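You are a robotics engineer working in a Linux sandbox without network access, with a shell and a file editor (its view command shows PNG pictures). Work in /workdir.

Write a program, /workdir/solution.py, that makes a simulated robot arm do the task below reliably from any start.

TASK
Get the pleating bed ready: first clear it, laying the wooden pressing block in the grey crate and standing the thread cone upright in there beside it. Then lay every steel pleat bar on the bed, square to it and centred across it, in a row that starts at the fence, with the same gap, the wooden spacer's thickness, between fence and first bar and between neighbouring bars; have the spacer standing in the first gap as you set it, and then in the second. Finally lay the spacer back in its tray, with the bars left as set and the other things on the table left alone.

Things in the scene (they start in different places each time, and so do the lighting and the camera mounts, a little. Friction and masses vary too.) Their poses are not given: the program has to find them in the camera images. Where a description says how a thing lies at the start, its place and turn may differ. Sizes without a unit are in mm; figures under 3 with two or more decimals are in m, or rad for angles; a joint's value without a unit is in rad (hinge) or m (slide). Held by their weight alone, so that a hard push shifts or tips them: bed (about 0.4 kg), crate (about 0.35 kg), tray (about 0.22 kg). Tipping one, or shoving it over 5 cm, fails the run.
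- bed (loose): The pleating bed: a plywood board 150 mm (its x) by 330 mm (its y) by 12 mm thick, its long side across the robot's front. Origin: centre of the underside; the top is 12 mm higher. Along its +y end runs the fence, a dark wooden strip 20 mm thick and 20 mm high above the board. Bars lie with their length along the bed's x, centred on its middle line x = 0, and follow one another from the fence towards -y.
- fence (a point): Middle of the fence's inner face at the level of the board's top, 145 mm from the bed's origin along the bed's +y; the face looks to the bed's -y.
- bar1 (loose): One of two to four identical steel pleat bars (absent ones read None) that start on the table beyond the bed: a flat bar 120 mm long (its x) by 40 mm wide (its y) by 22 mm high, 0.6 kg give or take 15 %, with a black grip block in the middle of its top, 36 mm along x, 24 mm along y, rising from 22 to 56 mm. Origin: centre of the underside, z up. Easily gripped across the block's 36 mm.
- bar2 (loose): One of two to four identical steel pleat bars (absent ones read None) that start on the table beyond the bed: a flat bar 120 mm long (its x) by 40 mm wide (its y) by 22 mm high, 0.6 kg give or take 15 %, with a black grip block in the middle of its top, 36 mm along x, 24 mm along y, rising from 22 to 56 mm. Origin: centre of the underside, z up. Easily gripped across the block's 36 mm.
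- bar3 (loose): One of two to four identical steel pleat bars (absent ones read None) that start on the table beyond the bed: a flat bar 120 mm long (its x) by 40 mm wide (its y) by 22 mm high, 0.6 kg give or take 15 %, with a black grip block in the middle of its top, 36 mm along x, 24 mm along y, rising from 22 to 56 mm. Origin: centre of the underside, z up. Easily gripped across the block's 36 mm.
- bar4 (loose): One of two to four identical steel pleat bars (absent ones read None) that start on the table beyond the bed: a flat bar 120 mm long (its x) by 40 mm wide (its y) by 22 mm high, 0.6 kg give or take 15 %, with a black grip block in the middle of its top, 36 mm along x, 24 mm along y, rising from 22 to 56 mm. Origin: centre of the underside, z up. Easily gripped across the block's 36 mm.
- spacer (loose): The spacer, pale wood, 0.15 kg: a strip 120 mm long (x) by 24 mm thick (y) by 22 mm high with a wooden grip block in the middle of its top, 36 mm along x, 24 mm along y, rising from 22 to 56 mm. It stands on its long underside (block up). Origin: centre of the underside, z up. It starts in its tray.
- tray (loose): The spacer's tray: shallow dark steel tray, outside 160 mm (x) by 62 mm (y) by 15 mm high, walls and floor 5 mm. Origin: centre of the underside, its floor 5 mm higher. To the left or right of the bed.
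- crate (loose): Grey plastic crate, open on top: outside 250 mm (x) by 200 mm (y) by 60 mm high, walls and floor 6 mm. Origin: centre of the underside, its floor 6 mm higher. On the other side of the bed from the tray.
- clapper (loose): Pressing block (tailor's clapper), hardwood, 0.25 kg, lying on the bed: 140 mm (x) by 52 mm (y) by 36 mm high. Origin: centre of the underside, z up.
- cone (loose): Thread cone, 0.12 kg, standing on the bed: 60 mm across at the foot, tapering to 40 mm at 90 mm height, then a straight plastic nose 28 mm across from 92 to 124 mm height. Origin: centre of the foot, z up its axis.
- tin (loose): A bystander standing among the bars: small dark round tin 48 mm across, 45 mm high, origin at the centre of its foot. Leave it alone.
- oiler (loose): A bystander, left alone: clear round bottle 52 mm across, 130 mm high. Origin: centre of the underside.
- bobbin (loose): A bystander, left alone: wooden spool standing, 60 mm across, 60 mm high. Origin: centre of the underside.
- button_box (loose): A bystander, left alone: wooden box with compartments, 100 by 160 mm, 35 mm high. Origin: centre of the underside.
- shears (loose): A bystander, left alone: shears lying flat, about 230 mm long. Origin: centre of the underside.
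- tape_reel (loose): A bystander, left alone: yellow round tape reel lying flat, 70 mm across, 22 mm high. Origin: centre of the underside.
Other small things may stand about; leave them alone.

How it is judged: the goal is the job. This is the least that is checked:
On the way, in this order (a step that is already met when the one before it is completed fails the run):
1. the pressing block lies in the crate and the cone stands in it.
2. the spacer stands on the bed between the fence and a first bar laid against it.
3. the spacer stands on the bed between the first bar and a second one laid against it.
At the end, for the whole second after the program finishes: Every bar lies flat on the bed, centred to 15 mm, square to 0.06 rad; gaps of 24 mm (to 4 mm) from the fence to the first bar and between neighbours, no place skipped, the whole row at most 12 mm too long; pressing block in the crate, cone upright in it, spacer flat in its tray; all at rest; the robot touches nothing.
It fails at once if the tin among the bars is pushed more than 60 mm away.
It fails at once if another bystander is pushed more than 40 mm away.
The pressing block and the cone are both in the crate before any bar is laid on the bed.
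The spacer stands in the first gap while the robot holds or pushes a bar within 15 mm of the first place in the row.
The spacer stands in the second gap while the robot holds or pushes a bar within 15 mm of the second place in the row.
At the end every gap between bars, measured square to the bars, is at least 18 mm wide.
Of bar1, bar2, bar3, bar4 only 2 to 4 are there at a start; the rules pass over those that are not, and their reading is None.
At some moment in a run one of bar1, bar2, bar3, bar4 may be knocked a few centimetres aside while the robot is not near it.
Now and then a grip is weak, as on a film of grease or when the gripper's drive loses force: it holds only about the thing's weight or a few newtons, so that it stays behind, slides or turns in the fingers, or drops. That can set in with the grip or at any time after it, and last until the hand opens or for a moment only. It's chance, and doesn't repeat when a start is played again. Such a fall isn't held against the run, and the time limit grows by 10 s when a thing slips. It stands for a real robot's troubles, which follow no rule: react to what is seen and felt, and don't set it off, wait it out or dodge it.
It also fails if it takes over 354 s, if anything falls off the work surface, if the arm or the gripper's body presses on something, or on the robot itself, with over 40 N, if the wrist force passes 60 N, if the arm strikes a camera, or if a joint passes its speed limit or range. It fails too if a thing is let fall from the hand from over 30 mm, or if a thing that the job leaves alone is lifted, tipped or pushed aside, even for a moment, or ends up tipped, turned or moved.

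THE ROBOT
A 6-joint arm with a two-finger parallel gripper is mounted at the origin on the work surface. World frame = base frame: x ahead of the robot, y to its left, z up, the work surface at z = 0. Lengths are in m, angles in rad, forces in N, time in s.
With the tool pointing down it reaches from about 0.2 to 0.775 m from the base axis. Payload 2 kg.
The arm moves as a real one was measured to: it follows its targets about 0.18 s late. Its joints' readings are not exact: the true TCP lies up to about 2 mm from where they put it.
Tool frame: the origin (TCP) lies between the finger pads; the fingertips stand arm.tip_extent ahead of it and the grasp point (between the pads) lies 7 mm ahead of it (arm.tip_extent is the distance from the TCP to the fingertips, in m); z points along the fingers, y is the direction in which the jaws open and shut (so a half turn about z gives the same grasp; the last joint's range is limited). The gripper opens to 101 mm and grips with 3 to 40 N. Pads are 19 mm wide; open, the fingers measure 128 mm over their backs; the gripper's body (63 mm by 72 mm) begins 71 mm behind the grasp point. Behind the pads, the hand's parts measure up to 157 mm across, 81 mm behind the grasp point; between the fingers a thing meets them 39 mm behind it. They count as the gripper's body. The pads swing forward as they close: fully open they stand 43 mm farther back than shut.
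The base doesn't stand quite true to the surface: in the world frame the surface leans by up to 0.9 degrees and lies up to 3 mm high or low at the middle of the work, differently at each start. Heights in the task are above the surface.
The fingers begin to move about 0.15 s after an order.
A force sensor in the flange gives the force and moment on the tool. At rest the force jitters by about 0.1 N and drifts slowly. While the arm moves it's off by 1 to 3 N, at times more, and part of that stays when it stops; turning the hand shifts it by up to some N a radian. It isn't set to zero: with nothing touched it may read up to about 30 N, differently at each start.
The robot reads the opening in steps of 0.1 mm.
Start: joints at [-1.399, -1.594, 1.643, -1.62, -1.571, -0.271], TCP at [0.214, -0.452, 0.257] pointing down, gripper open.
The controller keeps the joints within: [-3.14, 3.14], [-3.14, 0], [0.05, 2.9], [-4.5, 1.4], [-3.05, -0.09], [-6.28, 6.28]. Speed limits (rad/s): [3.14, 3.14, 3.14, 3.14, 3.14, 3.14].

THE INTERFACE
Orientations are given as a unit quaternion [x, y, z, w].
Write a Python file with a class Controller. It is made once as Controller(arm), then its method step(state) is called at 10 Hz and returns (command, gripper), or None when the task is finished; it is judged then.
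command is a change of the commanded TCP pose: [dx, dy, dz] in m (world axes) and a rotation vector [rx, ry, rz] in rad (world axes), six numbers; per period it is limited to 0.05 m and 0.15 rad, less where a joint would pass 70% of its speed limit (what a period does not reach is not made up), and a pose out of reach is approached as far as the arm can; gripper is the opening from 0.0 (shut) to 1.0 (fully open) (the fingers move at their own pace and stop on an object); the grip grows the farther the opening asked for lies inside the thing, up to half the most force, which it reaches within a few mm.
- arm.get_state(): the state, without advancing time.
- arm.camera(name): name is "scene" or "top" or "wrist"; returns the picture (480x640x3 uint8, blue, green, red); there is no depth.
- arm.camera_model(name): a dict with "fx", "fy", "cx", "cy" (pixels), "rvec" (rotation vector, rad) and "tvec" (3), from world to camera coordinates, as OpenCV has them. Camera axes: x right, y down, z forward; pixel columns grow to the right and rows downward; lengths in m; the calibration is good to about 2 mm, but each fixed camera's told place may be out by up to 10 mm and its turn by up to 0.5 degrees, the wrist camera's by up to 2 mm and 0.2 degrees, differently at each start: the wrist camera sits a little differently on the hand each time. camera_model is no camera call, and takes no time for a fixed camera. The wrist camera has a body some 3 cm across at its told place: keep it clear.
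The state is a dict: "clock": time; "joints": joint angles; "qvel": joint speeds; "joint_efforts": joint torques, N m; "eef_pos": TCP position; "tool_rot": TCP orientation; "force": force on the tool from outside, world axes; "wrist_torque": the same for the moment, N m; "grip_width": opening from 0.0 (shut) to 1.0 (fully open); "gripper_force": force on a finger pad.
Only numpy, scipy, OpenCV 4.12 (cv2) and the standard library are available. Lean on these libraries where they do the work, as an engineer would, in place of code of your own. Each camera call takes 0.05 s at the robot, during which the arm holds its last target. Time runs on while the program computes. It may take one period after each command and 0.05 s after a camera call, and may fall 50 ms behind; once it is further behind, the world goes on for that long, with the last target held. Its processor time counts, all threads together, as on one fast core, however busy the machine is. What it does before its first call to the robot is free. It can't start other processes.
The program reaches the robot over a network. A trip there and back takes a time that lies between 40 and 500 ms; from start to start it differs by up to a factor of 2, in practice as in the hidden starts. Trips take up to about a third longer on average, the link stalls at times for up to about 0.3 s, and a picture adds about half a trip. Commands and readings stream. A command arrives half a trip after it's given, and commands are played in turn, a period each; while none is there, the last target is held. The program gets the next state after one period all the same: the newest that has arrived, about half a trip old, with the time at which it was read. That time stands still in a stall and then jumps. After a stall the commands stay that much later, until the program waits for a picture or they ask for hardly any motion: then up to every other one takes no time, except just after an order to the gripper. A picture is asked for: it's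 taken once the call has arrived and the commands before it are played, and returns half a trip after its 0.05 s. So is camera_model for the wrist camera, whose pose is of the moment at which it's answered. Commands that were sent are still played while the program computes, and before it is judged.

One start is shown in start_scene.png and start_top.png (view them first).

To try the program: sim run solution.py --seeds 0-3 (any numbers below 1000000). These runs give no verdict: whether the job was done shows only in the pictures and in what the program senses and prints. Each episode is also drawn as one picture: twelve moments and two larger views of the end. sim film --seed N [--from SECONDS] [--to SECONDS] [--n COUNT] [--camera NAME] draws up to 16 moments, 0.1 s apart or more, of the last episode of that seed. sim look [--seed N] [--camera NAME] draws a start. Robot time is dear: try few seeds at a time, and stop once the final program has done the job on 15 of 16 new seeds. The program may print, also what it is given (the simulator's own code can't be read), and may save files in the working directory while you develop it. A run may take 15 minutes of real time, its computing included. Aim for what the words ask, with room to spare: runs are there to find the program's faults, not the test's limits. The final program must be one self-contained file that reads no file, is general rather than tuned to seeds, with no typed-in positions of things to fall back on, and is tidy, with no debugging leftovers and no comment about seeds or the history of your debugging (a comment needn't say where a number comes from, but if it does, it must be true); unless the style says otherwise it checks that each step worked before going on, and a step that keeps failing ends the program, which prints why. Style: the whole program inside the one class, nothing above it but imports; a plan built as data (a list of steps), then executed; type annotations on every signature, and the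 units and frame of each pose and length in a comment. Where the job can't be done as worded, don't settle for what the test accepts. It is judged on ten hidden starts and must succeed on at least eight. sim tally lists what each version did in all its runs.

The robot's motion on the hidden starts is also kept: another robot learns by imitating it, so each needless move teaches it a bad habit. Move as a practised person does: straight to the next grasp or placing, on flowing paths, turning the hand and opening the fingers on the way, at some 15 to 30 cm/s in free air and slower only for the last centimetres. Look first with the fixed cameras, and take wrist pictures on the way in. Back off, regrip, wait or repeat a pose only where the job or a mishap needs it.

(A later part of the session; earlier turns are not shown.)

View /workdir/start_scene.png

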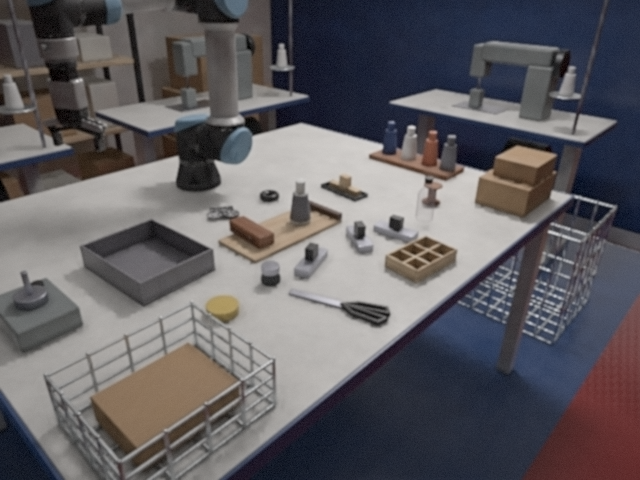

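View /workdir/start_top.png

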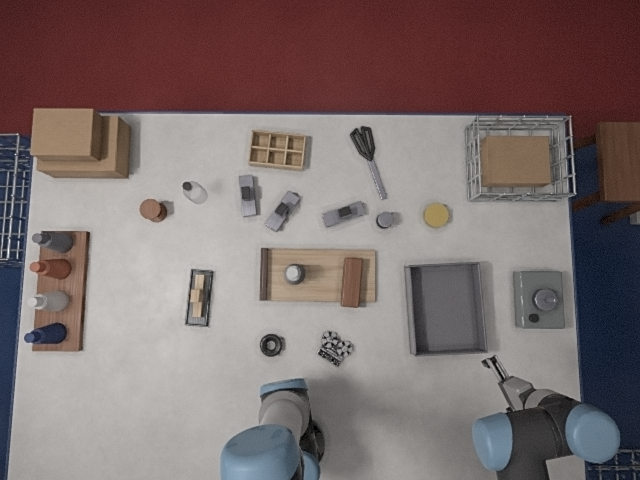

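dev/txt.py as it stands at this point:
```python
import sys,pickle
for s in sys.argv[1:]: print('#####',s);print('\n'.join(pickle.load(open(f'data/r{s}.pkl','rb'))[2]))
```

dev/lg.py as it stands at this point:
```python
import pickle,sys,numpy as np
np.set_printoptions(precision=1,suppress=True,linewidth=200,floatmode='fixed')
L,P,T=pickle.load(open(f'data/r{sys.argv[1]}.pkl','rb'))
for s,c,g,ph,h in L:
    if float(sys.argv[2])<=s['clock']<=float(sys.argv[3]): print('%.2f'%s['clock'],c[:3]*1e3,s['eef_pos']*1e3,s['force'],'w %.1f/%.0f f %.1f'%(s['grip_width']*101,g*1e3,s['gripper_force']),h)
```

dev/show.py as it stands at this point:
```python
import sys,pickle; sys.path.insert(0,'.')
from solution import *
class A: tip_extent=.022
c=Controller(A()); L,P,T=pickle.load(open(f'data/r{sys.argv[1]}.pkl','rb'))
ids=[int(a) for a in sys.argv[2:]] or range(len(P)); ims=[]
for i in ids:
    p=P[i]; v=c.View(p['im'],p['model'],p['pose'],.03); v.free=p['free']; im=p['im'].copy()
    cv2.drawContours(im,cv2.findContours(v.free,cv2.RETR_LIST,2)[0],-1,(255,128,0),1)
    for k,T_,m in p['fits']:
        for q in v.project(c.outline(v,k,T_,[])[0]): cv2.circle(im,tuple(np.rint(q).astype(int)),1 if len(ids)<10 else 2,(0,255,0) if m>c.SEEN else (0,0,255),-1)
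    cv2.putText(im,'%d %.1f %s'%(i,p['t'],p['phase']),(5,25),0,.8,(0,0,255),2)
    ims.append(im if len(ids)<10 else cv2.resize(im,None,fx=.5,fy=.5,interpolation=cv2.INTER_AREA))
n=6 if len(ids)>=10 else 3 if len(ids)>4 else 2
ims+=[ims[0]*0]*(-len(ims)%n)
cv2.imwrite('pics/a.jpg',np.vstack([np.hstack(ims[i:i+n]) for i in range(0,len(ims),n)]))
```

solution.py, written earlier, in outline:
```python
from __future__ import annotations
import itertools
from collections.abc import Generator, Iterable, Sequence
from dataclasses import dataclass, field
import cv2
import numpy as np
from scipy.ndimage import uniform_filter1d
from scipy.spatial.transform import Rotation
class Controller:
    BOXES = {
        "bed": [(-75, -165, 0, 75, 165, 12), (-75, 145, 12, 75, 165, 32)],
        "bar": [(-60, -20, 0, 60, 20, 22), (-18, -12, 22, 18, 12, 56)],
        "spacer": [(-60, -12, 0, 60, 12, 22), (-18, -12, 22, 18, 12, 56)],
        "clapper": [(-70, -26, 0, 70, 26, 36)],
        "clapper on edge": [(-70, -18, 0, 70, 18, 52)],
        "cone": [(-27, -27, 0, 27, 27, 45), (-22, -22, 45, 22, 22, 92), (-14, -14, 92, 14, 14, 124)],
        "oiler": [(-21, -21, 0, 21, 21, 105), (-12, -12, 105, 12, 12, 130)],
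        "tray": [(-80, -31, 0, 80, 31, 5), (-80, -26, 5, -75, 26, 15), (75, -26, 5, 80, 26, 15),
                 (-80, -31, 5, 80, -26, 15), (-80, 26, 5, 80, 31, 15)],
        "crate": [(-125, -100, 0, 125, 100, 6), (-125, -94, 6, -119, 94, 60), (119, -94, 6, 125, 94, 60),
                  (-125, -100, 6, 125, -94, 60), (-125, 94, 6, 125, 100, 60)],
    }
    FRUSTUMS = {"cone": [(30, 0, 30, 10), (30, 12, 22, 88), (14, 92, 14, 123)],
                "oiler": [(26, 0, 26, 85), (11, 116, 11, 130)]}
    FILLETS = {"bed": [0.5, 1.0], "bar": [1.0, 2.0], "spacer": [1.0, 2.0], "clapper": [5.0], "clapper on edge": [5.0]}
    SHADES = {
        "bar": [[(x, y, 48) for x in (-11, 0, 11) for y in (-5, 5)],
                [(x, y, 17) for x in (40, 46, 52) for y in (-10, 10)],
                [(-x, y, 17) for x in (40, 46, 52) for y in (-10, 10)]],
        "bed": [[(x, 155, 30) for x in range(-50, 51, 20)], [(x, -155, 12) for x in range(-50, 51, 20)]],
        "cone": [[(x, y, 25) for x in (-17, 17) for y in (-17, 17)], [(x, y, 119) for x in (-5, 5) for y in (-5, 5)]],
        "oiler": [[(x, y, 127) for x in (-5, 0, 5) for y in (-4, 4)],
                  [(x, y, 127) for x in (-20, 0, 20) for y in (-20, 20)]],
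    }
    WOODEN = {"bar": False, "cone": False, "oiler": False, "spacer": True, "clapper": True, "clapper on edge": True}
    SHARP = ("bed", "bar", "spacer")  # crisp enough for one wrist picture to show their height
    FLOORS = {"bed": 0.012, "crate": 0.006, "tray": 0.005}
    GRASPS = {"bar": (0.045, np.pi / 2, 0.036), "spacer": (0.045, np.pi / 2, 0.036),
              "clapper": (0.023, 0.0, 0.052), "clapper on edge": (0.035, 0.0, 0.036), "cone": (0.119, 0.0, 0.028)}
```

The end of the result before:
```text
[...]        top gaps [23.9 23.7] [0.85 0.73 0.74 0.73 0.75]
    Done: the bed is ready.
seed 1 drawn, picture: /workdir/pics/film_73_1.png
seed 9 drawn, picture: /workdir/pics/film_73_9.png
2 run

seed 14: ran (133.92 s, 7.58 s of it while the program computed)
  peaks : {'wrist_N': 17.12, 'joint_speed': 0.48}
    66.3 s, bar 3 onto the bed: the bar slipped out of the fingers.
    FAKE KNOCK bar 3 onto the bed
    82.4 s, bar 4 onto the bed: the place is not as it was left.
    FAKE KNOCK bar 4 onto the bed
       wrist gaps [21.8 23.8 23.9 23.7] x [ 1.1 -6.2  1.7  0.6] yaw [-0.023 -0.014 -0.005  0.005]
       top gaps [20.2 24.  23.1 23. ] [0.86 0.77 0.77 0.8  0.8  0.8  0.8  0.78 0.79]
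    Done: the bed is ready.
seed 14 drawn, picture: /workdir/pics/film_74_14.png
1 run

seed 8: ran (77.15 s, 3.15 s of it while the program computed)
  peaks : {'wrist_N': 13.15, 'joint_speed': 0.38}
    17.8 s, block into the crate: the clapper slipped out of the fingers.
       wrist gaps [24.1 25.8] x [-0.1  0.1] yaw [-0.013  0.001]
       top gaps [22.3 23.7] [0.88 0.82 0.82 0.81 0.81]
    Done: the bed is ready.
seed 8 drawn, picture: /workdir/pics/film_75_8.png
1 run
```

```bash
cd /workdir; cp data/r1.pkl data/j1.pkl; python3 dev/txt.py 1 | grep RECO | head -8; python3 dev/lg.py 14 64.6 66.6; python3 dev/txt.py 14 | awk '$1>60' | grep -v touch; python3 dev/txt.py 8 | awk '$1>52'; python3 dev/txt.py 9 | head -16; python3 dev/show.py 14 $(seq 17 42)
```

View /workdir/pics/a.jpg

```text
9.1    RECOVER cone 0.02->0.02 [ 479.3 -113.    12.1] tilt 0.00 cpu 0.76
12.0    RECOVER cone 0.00->0.38 [ 318.4 -150.7   30. ] tilt 1.68 cpu 3.10
17.5    RECOVER cone 0.00->0.00 [327.4 -92.7  -0. ] tilt 0.00 cpu 0.70
20.1    RECOVER cone 0.00->0.32 [  59.6 -815.9   29.9] tilt 1.68 cpu 2.99
25.8    RECOVER cone 0.00->0.00 [ 5.230e+01 -8.741e+02 -1.000e-01] tilt 0.00 cpu 0.66
28.6    RECOVER cone 0.00->0.32 [  92.7 -462.8   29.9] tilt 1.68 cpu 4.03
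34.6    RECOVER cone -0.00->-0.00 [ 8.530e+01 -4.045e+02 -1.000e-01] tilt 0.00 cpu 0.64
36.5    RECOVER cone 0.00->0.33 [ 318.3 -150.6   30. ] tilt 1.68 cpu 4.02
64.69 [ 596.5 -294.0   53.5] [ 596.2 -292.0   96.0] [ 5.4  3.4 -0.2] w 57.9/58 f 0.0 None
64.79 [ 596.5 -294.0   47.3] [ 596.4 -292.9   85.5] [ 4.5  4.7 -1.3] w 57.9/58 f 0.0 None
64.89 [ 596.5 -294.0   44.5] [ 596.5 -293.5   73.5] [ 3.3  4.6 -1.6] w 57.9/58 f 0.0 None
64.99 [ 596.5 -294.0   44.3] [ 596.5 -293.8   62.5] [ 4.2  4.6 -2.3] w 57.9/58 f 0.0 None
65.09 [ 596.5 -294.0   44.3] [ 596.5 -293.9   53.9] [ 5.4  3.9 -1.4] w 57.9/24 f 0.0 None
65.19 [ 596.5 -294.0   44.3] [ 596.5 -294.0   48.4] [ 5.0  4.0 -1.7] w 57.9/24 f 0.0 None
65.29 [ 596.5 -294.0   44.3] [ 596.4 -294.0   45.7] [ 4.9  4.2 -1.6] w 57.9/24 f 0.0 None
65.39 [ 596.5 -294.0   44.3] [ 596.5 -294.0   44.8] [ 4.6  4.1 -2.1] w 55.0/24 f 0.0 None
65.49 [ 596.5 -294.0   44.3] [ 596.5 -294.0   44.5] [ 4.8  4.0 -2.0] w 42.3/24 f 0.0 None
65.59 [ 596.5 -294.0   46.8] [ 596.6 -294.1   44.6] [3.8 3.9 1.3] w 35.7/24 f 21.6 bar
65.69 [ 596.5 -294.0   54.1] [ 596.6 -294.2   44.6] [3.7 3.9 0.7] w 35.7/24 f 21.6 bar
65.79 [ 596.5 -294.0   66.2] [ 596.6 -294.1   44.6] [ 5.1  3.4 -1.9] w 35.7/24 f 21.3 bar
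65.89 [ 596.5 -294.0   82.6] [ 596.3 -293.9   45.3] [ 5.0  4.1 -5.6] w 35.7/24 f 21.0 bar
65.99 [ 596.5 -294.0   99.6] [ 596.3 -293.8   49.3] [ 4.7  4.1 -5.4] w 35.7/24 f 19.0 bar
66.09 [ 596.2 -292.9  115.8] [ 596.3 -293.8   57.6] [ 4.3  3.8 -5.8] w 35.5/24 f 18.9 bar
66.19 [ 593.7 -285.1  127.7] [ 596.4 -293.9   70.1] [ 4.2  3.5 -5.1] w 35.1/24 f 18.9 bar
66.29 [ 593.9 -286.0  131.1] [ 596.7 -294.0   85.7] [ 5.0  4.1 -2.4] w 24.6/24 f 0.0 None
66.39 [ 594.3 -287.3  136.2] [ 596.5 -293.5  101.8] [ 5.7  3.9 -2.2] w 24.0/24 f 0.0 None
66.49 [ 594.6 -288.6  141.2] [ 595.4 -290.0  116.0] [ 5.5  4.6 -1.5] w 24.0/24 f 0.0 None
66.59 [ 594.9 -289.7  145.4] [ 594.6 -287.4  125.3] [ 4.6  4.5 -1.6] w 24.0/58 f 0.0 None
61.6    track bed 0.92 [ 0.4 -0.  -0. ] 0.000 cpu 0.02
61.6    track spacer 0.72 [-0.2  0.9  1. ] 0.006 cpu 0.03
61.6    track bar 0.82 [-0.4  0.8  1.6] -0.010 cpu 0.03
61.6    track bar 0.52 [0. 0. 0.] 0.000 cpu 0.12
61.6    result [-0.   0.1  0. ] -0.000
61.6 == bar 3 onto the bed lag 0.39 [ 2.5 -7.2 -2.7]
64.1    track bar 0.72 [-1.  -4.   0.9] -0.013 cpu 0.10
66.3    result [  57.2 -246.5   12.3] 0.406
66.3 == bar 3 onto the bed lag 0.39 [ 2.2 -6.3 -2.6]
67.1    track bar 0.73 [-1.2 -2.6 -0.7] -0.001 cpu 0.09
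67.1    RECOVER bar 0.73->0.73 [ 5.954e+02 -2.936e+02 -1.000e-01] tilt 0.01 cpu 0.68
71.9    held bar 0.73 [0.8 0.2 0.8] [-0.001 -0.    -0.01 ] settle 0.0 cpu 0.07
71.9    track bed 0.83 [ 0.8 -1.1 -1.7] -0.020 cpu 0.02
71.9    track bar 0.85 [-6.7  3.5 -1. ] -0.013 cpu 0.03
74.9    track bed 0.90 [ 1.3 -0.  -0.1] -0.002 cpu 0.02
74.9    track bar 0.46 [-0.  0. -0.] -0.000 cpu 0.12
74.9    result [-0. -0.  0.] 0.000
74.9 == bar 4 onto the bed lag 0.39 [ 2.2 -5.8 -2.7]
77.6    track bar 0.71 [ 3.9  2.5 -1.4] -0.065 cpu 0.11
82.4    held bar 0.71 [ 0.9 -1.3  0.4] [ 0.    -0.    -0.004] settle 0.0 cpu 0.07
82.4    track bed 0.66 [2.5 3.9 0.1] -0.008 cpu 0.02
82.4    track bar 0.81 [ 23.1 -11.6  -0.5] 0.211 cpu 0.12
82.4    result [ 0.5 -0.8 55. ] -0.004
82.4 == bar out of the way lag 0.39 [ 2.4 -5.6 -2.8]
85.6    held bar 0.71 [0.4 0.7 1. ] [-0.001 -0.     0.007] settle 0.0 cpu 0.07
88.3    track bar 0.72 [-0.1  0.3  1.6] 0.001 cpu 0.03
88.3    result [-0.1  0.3  1.6] 0.001
88.3 == bar 3 onto the bed lag 0.39 [ 3.4 -5.  -3.3]
90.9    track bed 0.72 [ 0.3 -5.2 -0.4] 0.010 cpu 0.03
90.9    track bar 0.86 [-1.5 -2.8 -0.9] 0.001 cpu 0.03
90.9    track bar 0.85 [-1.8 -3.1 -0.7] 0.008 cpu 0.10
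94.1    held bar 0.85 [0.8 2.8 0.9] [-0.001 -0.    -0.017] settle 0.0 cpu 0.07
94.1    track bed 0.78 [ 1.3 -0.  -0.5] -0.001 cpu 0.02
94.1    track bar 0.85 [1.6 2.7 0.7] -0.004 cpu 0.03
97.0    track bed 0.76 [ 0.4 -0.  -0.8] -0.002 cpu 0.02
97.0    track bar 0.87 [-0.4  0.3  2.2] 0.007 cpu 0.04
97.0    track bar 0.78 [ 0.5 -0.2  0.1] -0.001 cpu 0.03
97.0    result [ 0.5 -0.5  0.2] -0.001
97.0 == bar 4 onto the bed lag 0.39 [ 3.3 -4.7 -3.4]
99.8    track bar 0.71 [-0.7  0.8 -1.4] -0.004 cpu 0.09
104.6    held bar 0.71 [ 0.9 -1.4  0.2] [-0.    -0.    -0.005] settle 0.0 cpu 0.07
104.6    track bed 0.90 [1.5 3.9 0.3] 0.005 cpu 0.02
104.6    track bar 0.92 [ 1.1  0.9 -2.2] 0.006 cpu 0.03
107.4    track bed 0.85 [ 1.9 -6.   0.5] -0.003 cpu 0.02
107.4    track bar 0.78 [0.4 0.1 0.4] 0.000 cpu 0.03
107.4    result [0. 0. 0.] 0.000
107.4 == spacer into the tray lag 0.39 [ 3.3 -4.7 -3.4]
109.2    track bed 0.87 [ 0.3 -2.  -0.2] 0.004 cpu 0.02
109.2    track bar 0.84 [-0.5  3.6 -2. ] -0.014 cpu 0.03
109.2    track spacer 0.75 [-1.2  1.3 -1. ] -0.009 cpu 0.09
109.2    result [ 77.9 372.2   7.8] 0.256
109.2 == bar 2 onto the bed lag 0.39 [ 3.3 -4.8 -3.4]
110.2    track bed 0.83 [-0.8 -0.  -0.1] -0.008 cpu 0.02
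110.2    track spacer 0.74 [-0.3 -6.2 -0.5] -0.010 cpu 0.03
110.2    track bar 0.79 [ 0.1 -5.8 -0.3] -0.007 cpu 0.03
110.2    track bar 0.81 [-1.4 -2.8 -1.3] -0.011 cpu 0.11
110.2    result [-8.5 -0.4 -0.4] -0.021
110.2 == bar 1 onto the bed lag 0.39 [ 3.3 -4.9 -3.5]
111.3    track bed 0.86 [-0.6 -0.7 -0.2] -0.007 cpu 0.03
111.3    track bar 0.85 [-0.1  4.5 -0.3] 0.002 cpu 0.11
111.3    result [ 0.9  1.7 -2.5] -0.016
111.3 == spacer out of the way lag 0.39 [ 3.3 -5.  -3.5]
112.2    track bed 0.89 [ 0.  -5.3  0.2] 0.003 cpu 0.02
112.2    track bar 0.83 [0.  0.7 0.9] 0.000 cpu 0.03
112.2    track spacer 0.74 [0.1 0.9 0.7] 0.011 cpu 0.09
112.2    result [ 68.4 373.1   7.2] 0.268
112.2 == bar 2 onto the bed lag 0.39 [ 3.3 -5.1 -3.5]
113.2    track bed 0.86 [-0.8 -0.  -0.3] -0.009 cpu 0.02
113.2    track spacer 0.81 [ 0.  -0.4 -0.3] -0.004 cpu 0.02
113.2    track bar 0.84 [ 0.1 -0.5 -0.6] -0.011 cpu 0.03
113.2    track bar 0.81 [0.4 5.9 0.6] 0.005 cpu 0.12
113.2    result [-7.9  0.   0.2] -0.015
113.2 == bar 3 onto the bed lag 0.39 [ 3.3 -5.1 -3.5]
114.3    track bed 0.82 [ 1.1 -1.1 -1.7] 0.000 cpu 0.02
114.3    track bar 0.87 [ 1.7  0.4 -1.1] 0.002 cpu 0.03
114.3    track bar 0.84 [-0.2  4.4  0.7] 0.004 cpu 0.10
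114.3    result [ 1.4  0.1 -1.2] 0.008
114.3 == bar 4 onto the bed lag 0.39 [ 3.3 -4.9 -3.6]
115.4    track bed 0.84 [ 1.4 -2.3 -1.8] -0.004 cpu 0.02
115.4    track bar 0.90 [0.2 0.9 0.2] 0.000 cpu 0.04
115.4    track bar 0.75 [ -9.5 -25.2  -0.7] -0.250 cpu 0.10
118.9    held bar 0.75 [0.8 3.  0.5] [-0.001 -0.    -0.002] settle 0.0 cpu 0.07
118.9    track bed 0.87 [ 1.2  0.  -0.5] 0.016 cpu 0.02
118.9    track bar 0.92 [ 0.4  3.5 -0.7] -0.000 cpu 0.03
121.8    track bed 0.87 [ 1.4 -3.1 -0.8] -0.002 cpu 0.02
121.8    track bar 0.88 [-0.3 -0.2  1.4] -0.013 cpu 0.03
121.8    track bar 0.80 [0.6 0.  0.3] 0.005 cpu 0.03
121.8    result [0.6 0.3 0.4] 0.005
121.8 == spacer into the tray lag 0.39 [ 3.2 -4.5 -3.6]
123.7    track bed 0.88 [ 0.  -0.4 -0.1] -0.001 cpu 0.02
123.7    track bar 0.82 [-0.  -0.2  0.9] 0.004 cpu 0.03
123.7    track spacer 0.75 [ 0.1 -0.6  0.1] 0.003 cpu 0.09
128.1    held spacer 0.75 [ 1.2 -1.4 -0. ] [-0.    -0.    -0.012] settle 0.0 cpu 0.05
128.1    track tray 0.65 [-0.1 -0.9 -0.7] 0.010 cpu 0.02
131.1    track tray 0.69 [-0.  -0.6  0.1] -0.013 cpu 0.02
131.1    track spacer 0.81 [ 0.3 -0.3  1.2] 0.001 cpu 0.02
131.1    result [0.3 0.2 1.1] 0.014
54.0    touch after 1.2
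54.7    track bed 0.93 [-0.4  0.2  0.4] 0.000 cpu 0.02
54.7    track bar 0.88 [-0.1 -0.4  0.3] 0.002 cpu 0.03
54.7    track spacer 0.59 [ 0. -0. -0.] -0.000 cpu 0.09
54.7    result [ 0.4  0.2 -0.4] -0.000
54.7 == bar 2 onto the bed lag 0.40 [-0.5  0.4 -0.5]
57.2    track bar 0.77 [51.2 -3.4  1. ] 0.008 cpu 0.09
62.5    held bar 0.77 [ 0.4  0.5 -0.2] [-0.001  0.    -0.002] settle 0.0 cpu 0.06
62.5    track bed 0.86 [ 0.5 -0.   0. ] -0.006 cpu 0.02
62.5    track spacer 0.74 [1.2 0.5 0.3] 0.010 cpu 0.02
62.5    track bar 0.94 [1.  0.8 0.1] 0.004 cpu 0.03
64.9    touch after 2.7
65.5    track bed 0.91 [ 0.3 -0.   0.3] -0.002 cpu 0.02
65.5    track spacer 0.67 [-0.5  0.9  1.1] -0.016 cpu 0.03
65.5    track bar 0.91 [-0.6  0.9  0.8] -0.006 cpu 0.03
65.5    track bar 0.67 [ 0.1 -0.2 -0.4] 0.001 cpu 0.03
65.5    result [ 0.1 -0.8 -0.4] 0.001
65.5 == spacer into the tray lag 0.40 [-1.2  0.4 -0.2]
66.9    track bed 0.93 [ 0.3 -0.3  0.4] -0.001 cpu 0.02
66.9    track bar 0.82 [-0.4  1.  -0.9] -0.003 cpu 0.03
66.9    track spacer 0.69 [ 0.   0.5 -0.4] 0.003 cpu 0.09
72.0    held spacer 0.69 [ 0.2 -0.8 -6.9] [-0.    -0.    -0.002] settle 0.0 cpu 0.05
72.0    track tray 0.68 [0.8 1.8 2.2] -0.016 cpu 0.02
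73.8    touch after 1.7
74.5    track tray 0.79 [-2.3 -3.6  1.1] -0.028 cpu 0.02
74.5    track spacer 0.81 [ 0.2 -0.4  2.5] 0.000 cpu 0.02
74.5    result [2.4 3.2 1.4] 0.028
##### 9
0.0 == cone into the crate lag 0.37 [0. 0. 0.]
4.3    track bed 0.84 [-0.  0.  0.] -0.000 cpu 0.02
4.3    track cone 0.72 [ 0.5 -1.2 -0.1] -0.000 cpu 0.02
7.4    result [ 116.3 -464.2   78.8] -0.000
7.4 == cone into the crate lag 0.37 [ 0.  -0.   0.7]
8.8    track bed 0.84 [-2.1 -4.9  0.4] -0.007 cpu 0.03
8.8    track clapper 0.65 [-6.6 52.9  0. ] 0.180 cpu 0.08
8.8    track cone 0.00 [-0. -0.  0.] -0.000 cpu 0.02
8.8    RECOVER cone 0.00->0.49 [502.5  -1.5  26.5] tilt 0.05 cpu 0.75
12.7    result [ 109.1 -460.8   19.8] 0.000
12.7 == cone into the crate lag 0.37 [-0.   0.3  0.9]
14.1    track bed 0.83 [-1.2  1.8  1.8] -0.001 cpu 0.03
14.1    track clapper 0.67 [-2.1 -0.1 -0.1] -0.001 cpu 0.02
14.1    track cone 0.43 [0. 0. 0.] 0.000 cpu 0.02
14.1    RECOVER cone 0.43->0.55 [503.2   0.8  47.6] tilt 0.01 cpu 0.73
```

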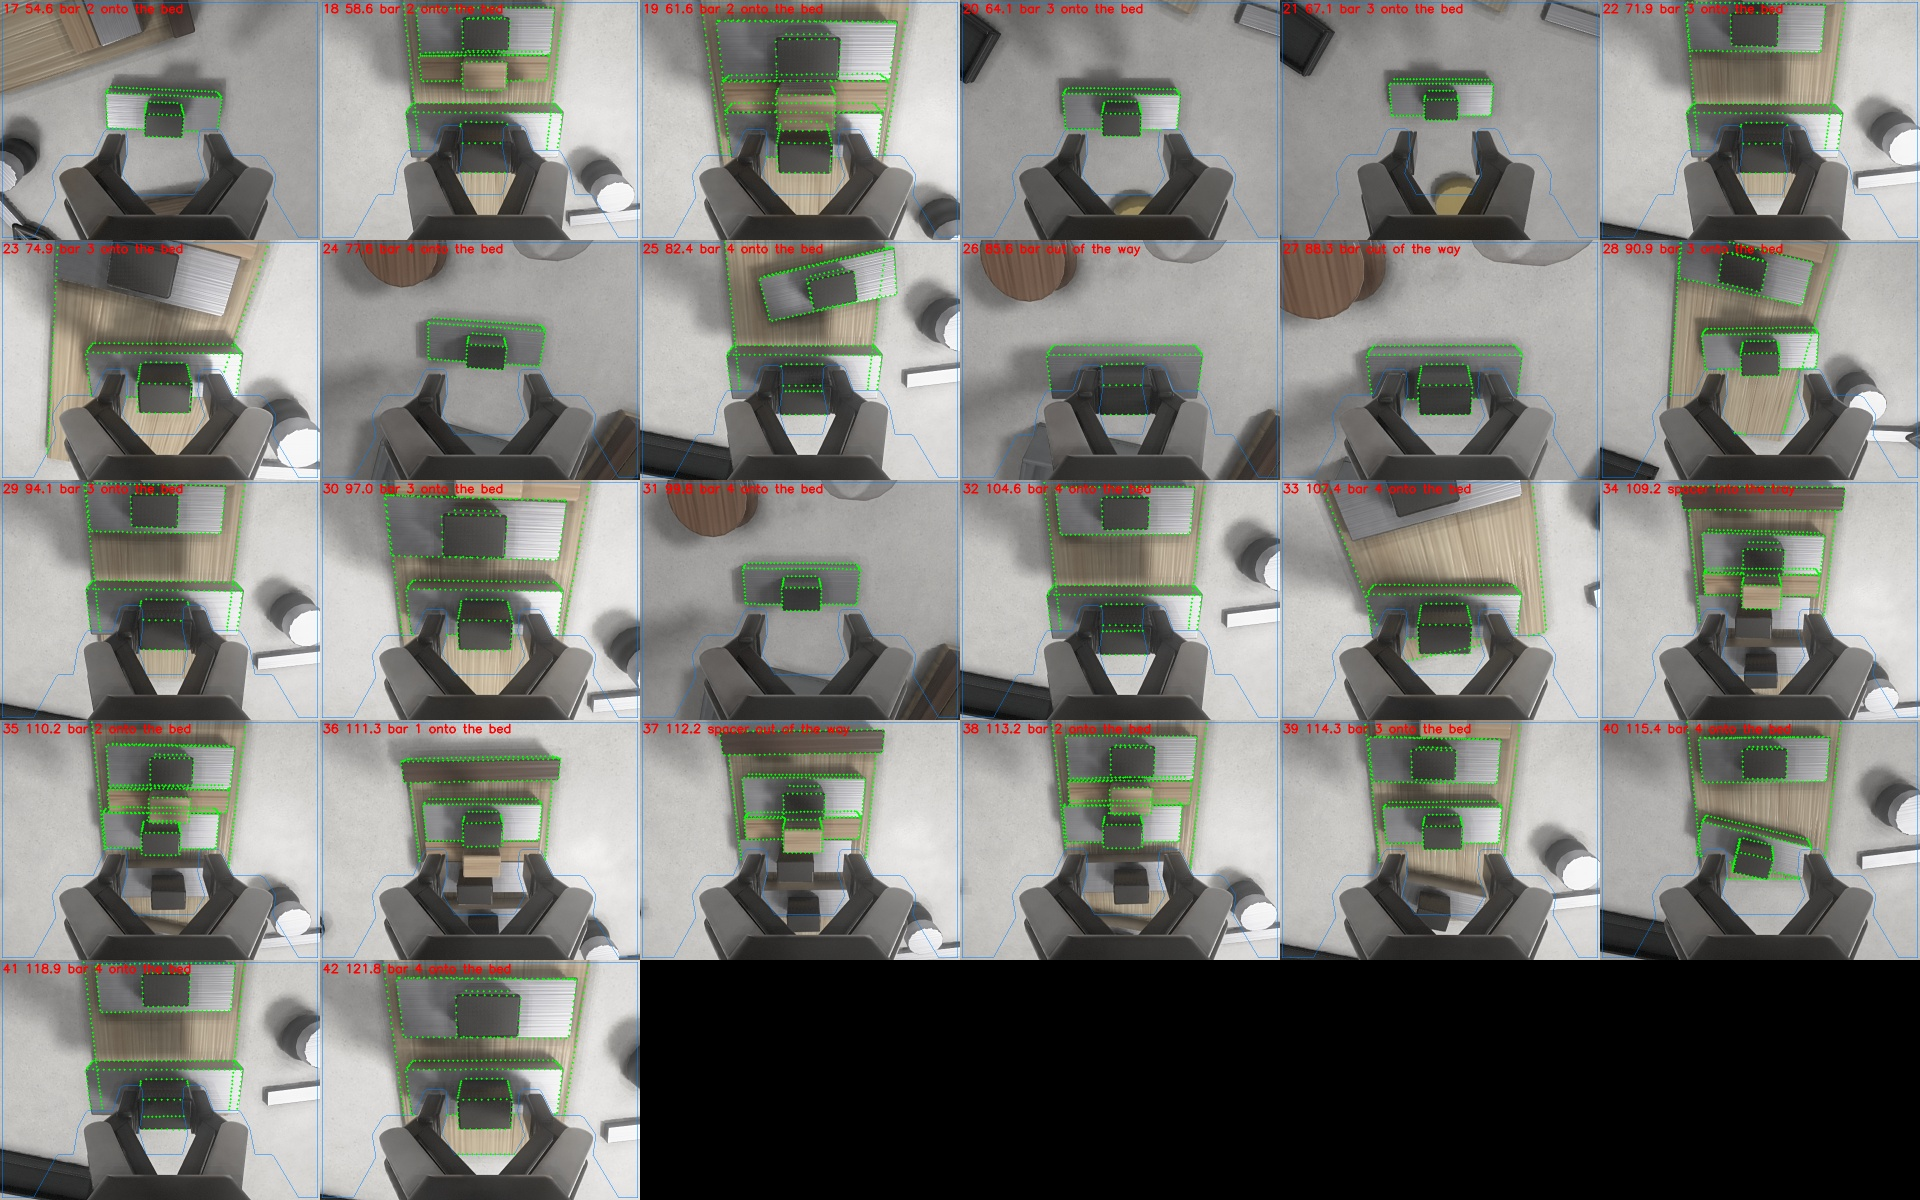

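```bash
cd /workdir; cat > dev/rev.py <<'E'
import sys,pickle; sys.path.insert(0,'.')
from solution import *
class A: tip_extent=.022
Controller.BOXES['fence']=[(-75,145,12,75,165,32)]
c=Controller(A())
for f in sys.argv[1:]:
    L,P,T=pickle.load(open(f'data/{f}.pkl','rb')); p=[p for p in P if p['pose'][2,3]>1][-1]
    v=c.View(p['im'],p['model'],p['pose'],.022); c.neutral=p['neutral']; c.things=[c.Thing(k,t,1.) for k,t in p['things']]; bed=c.all_of('bed')[0]; o=[]
    for rise in (1e-5,.01):
        s=c.find(v,'bed',[bed.pose],.01,0,c.others(bed),rise); to=s.pose@np.linalg.inv(bed.pose)
        oth=[c.Thing(t.kind,to@t.pose) for t in c.all_of('bar')]
        B=[c.find(v,'bar',[b.pose],0,0,[t for t in oth if t is not b]) for b in oth]
        fe=c.find(v,'fence',[s.pose],0,0,oth)
        o+=[(-np.diff([.165]+[c.relative(s.pose,b.pose)[1,3] for b in B])*1e3-40).round(1),'fence %.1f'%(125-c.relative(fe.pose,B[0].pose)[1,3]*1e3)]
    print(f,*o,np.round([c.half_turns(c.yaw_of(c.relative(s.pose,b.pose))) for b in B],3),np.round([c.relative(s.pose,b.pose)[0,3]*1e3 for b in B],1),
      ['%.2f'%c.find(v,t.kind,[t.pose],.015,0,c.others(t)).match for t in c.things if t.kind[:4] in('cone','clap')])
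E
python3 dev/rev.py r0 r4 r5 r6 r8 r9 r11 r14 r37 r42; python3 dev/show.py 1 5 4; cat > dev/rec.py <<'E'
import sys,pickle; sys.path.insert(0,'.')
from solution import *
class A: tip_extent=.022
class C(Controller):
    def plausible(s,v,f,o): r=super().plausible(v,f,o); print(f.kind,round(f.match,2),(f.pose[:3,3]*1e3).round(),f.pose[:3,2].round(2),r); return False
c=C(A()); L,P,T=pickle.load(open(f'data/{sys.argv[1]}.pkl','rb')); p=P[int(sys.argv[2])]
v=c.View(p['im'],p['model'],p['pose'],.035); v.free=v.live=p['free']; c.neutral=p['neutral']; c.surface=p['surface']; c.things=[c.Thing(k,t,1.) for k,t in p['things']]
t=c.all_of(sys.argv[3])[0]; t.match=0; c.recover(v,t,[c.middle(t)],0)
E
python3 dev/rec.py j1 5 cone
```

View /workdir/pics/a.jpg

```text
r0 [22.8 24.8 24.5 24.4] fence 22.6 [22.8 24.9 24.5 24.4] fence 22.6 [-0.001  0.002 -0.001  0.003] [1.3 0.7 2.1 3. ] ['0.83', '0.76']
r4 [23.  23.8 23.  24.1] fence 23.1 [23.  23.8 22.8 24. ] fence 23.0 [0.016 0.011 0.019 0.025] [-0.4  0.2  0.8  1.6] ['0.84', '0.66']
r5 [22.5 24.2] fence 23.3 [23.1 23.6] fence 22.8 [-0.013  0.003] [-0.4  0.9] ['0.83', '0.73']
r6 [23.1 24.4 23.9 24.4] fence 23.5 [23.2 23.9 23.2 23.9] fence 23.1 [-0.009 -0.002 -0.005  0.001] [0.4 0.6 0.1 0.4] ['0.81', '0.69']
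r8 [22.2 23.9] fence 23.4 [23.8 23.2] fence 22.8 [-0.002 -0.023] [0.7 0.5] ['0.81', '0.69']
r9 [23.6 24.1] fence 22.9 [23.4 24.4] fence 23.3 [ 0.007 -0.003] [1.3 0.8] ['0.82', '0.69']
r11 [22.5 23.5] fence 22.6 [22.9 23. ] fence 22.1 [0.006 0.003] [-0.9 -0.3] ['0.77', '0.64']
r14 [20.3 24.1 23.1 23. ] fence 20.6 [20.5 23.3 22.4 22.5] fence 20.1 [-0.007 -0.013  0.008  0.011] [ 1.7 -6.3  1.6  1.2] ['0.85', '0.68']
r37 [22.9 23.9 23.3 24.1] fence 22.7 [22.1 23.  22.6 23.2] fence 22.0 [-0.018 -0.009 -0.011 -0.006] [-0.5  0.8  0.3  1.4] ['0.84', '0.63']
r42 [22.3 24.6 23.7 24.8] fence 22.8 [22.5 24.  23.2 24.2] fence 22.4 [-0.007 -0.004 -0.006  0.022] [ 0.5  0.  -1.6 -0.1] ['0.86', '0.56']
cone 0.06 [ 316. -151.   -0.] [-0. -0.  1.] True
cone 0.18 [ 247. -142.   30.] [ 0.43  0.9  -0.11] True
cone 0.03 [ 339. -145.    9.] [-0.07  0.15  0.99] True
cone 0.17 [ 254. -146.   45.] [ 0.34  0.92 -0.2 ] True
```

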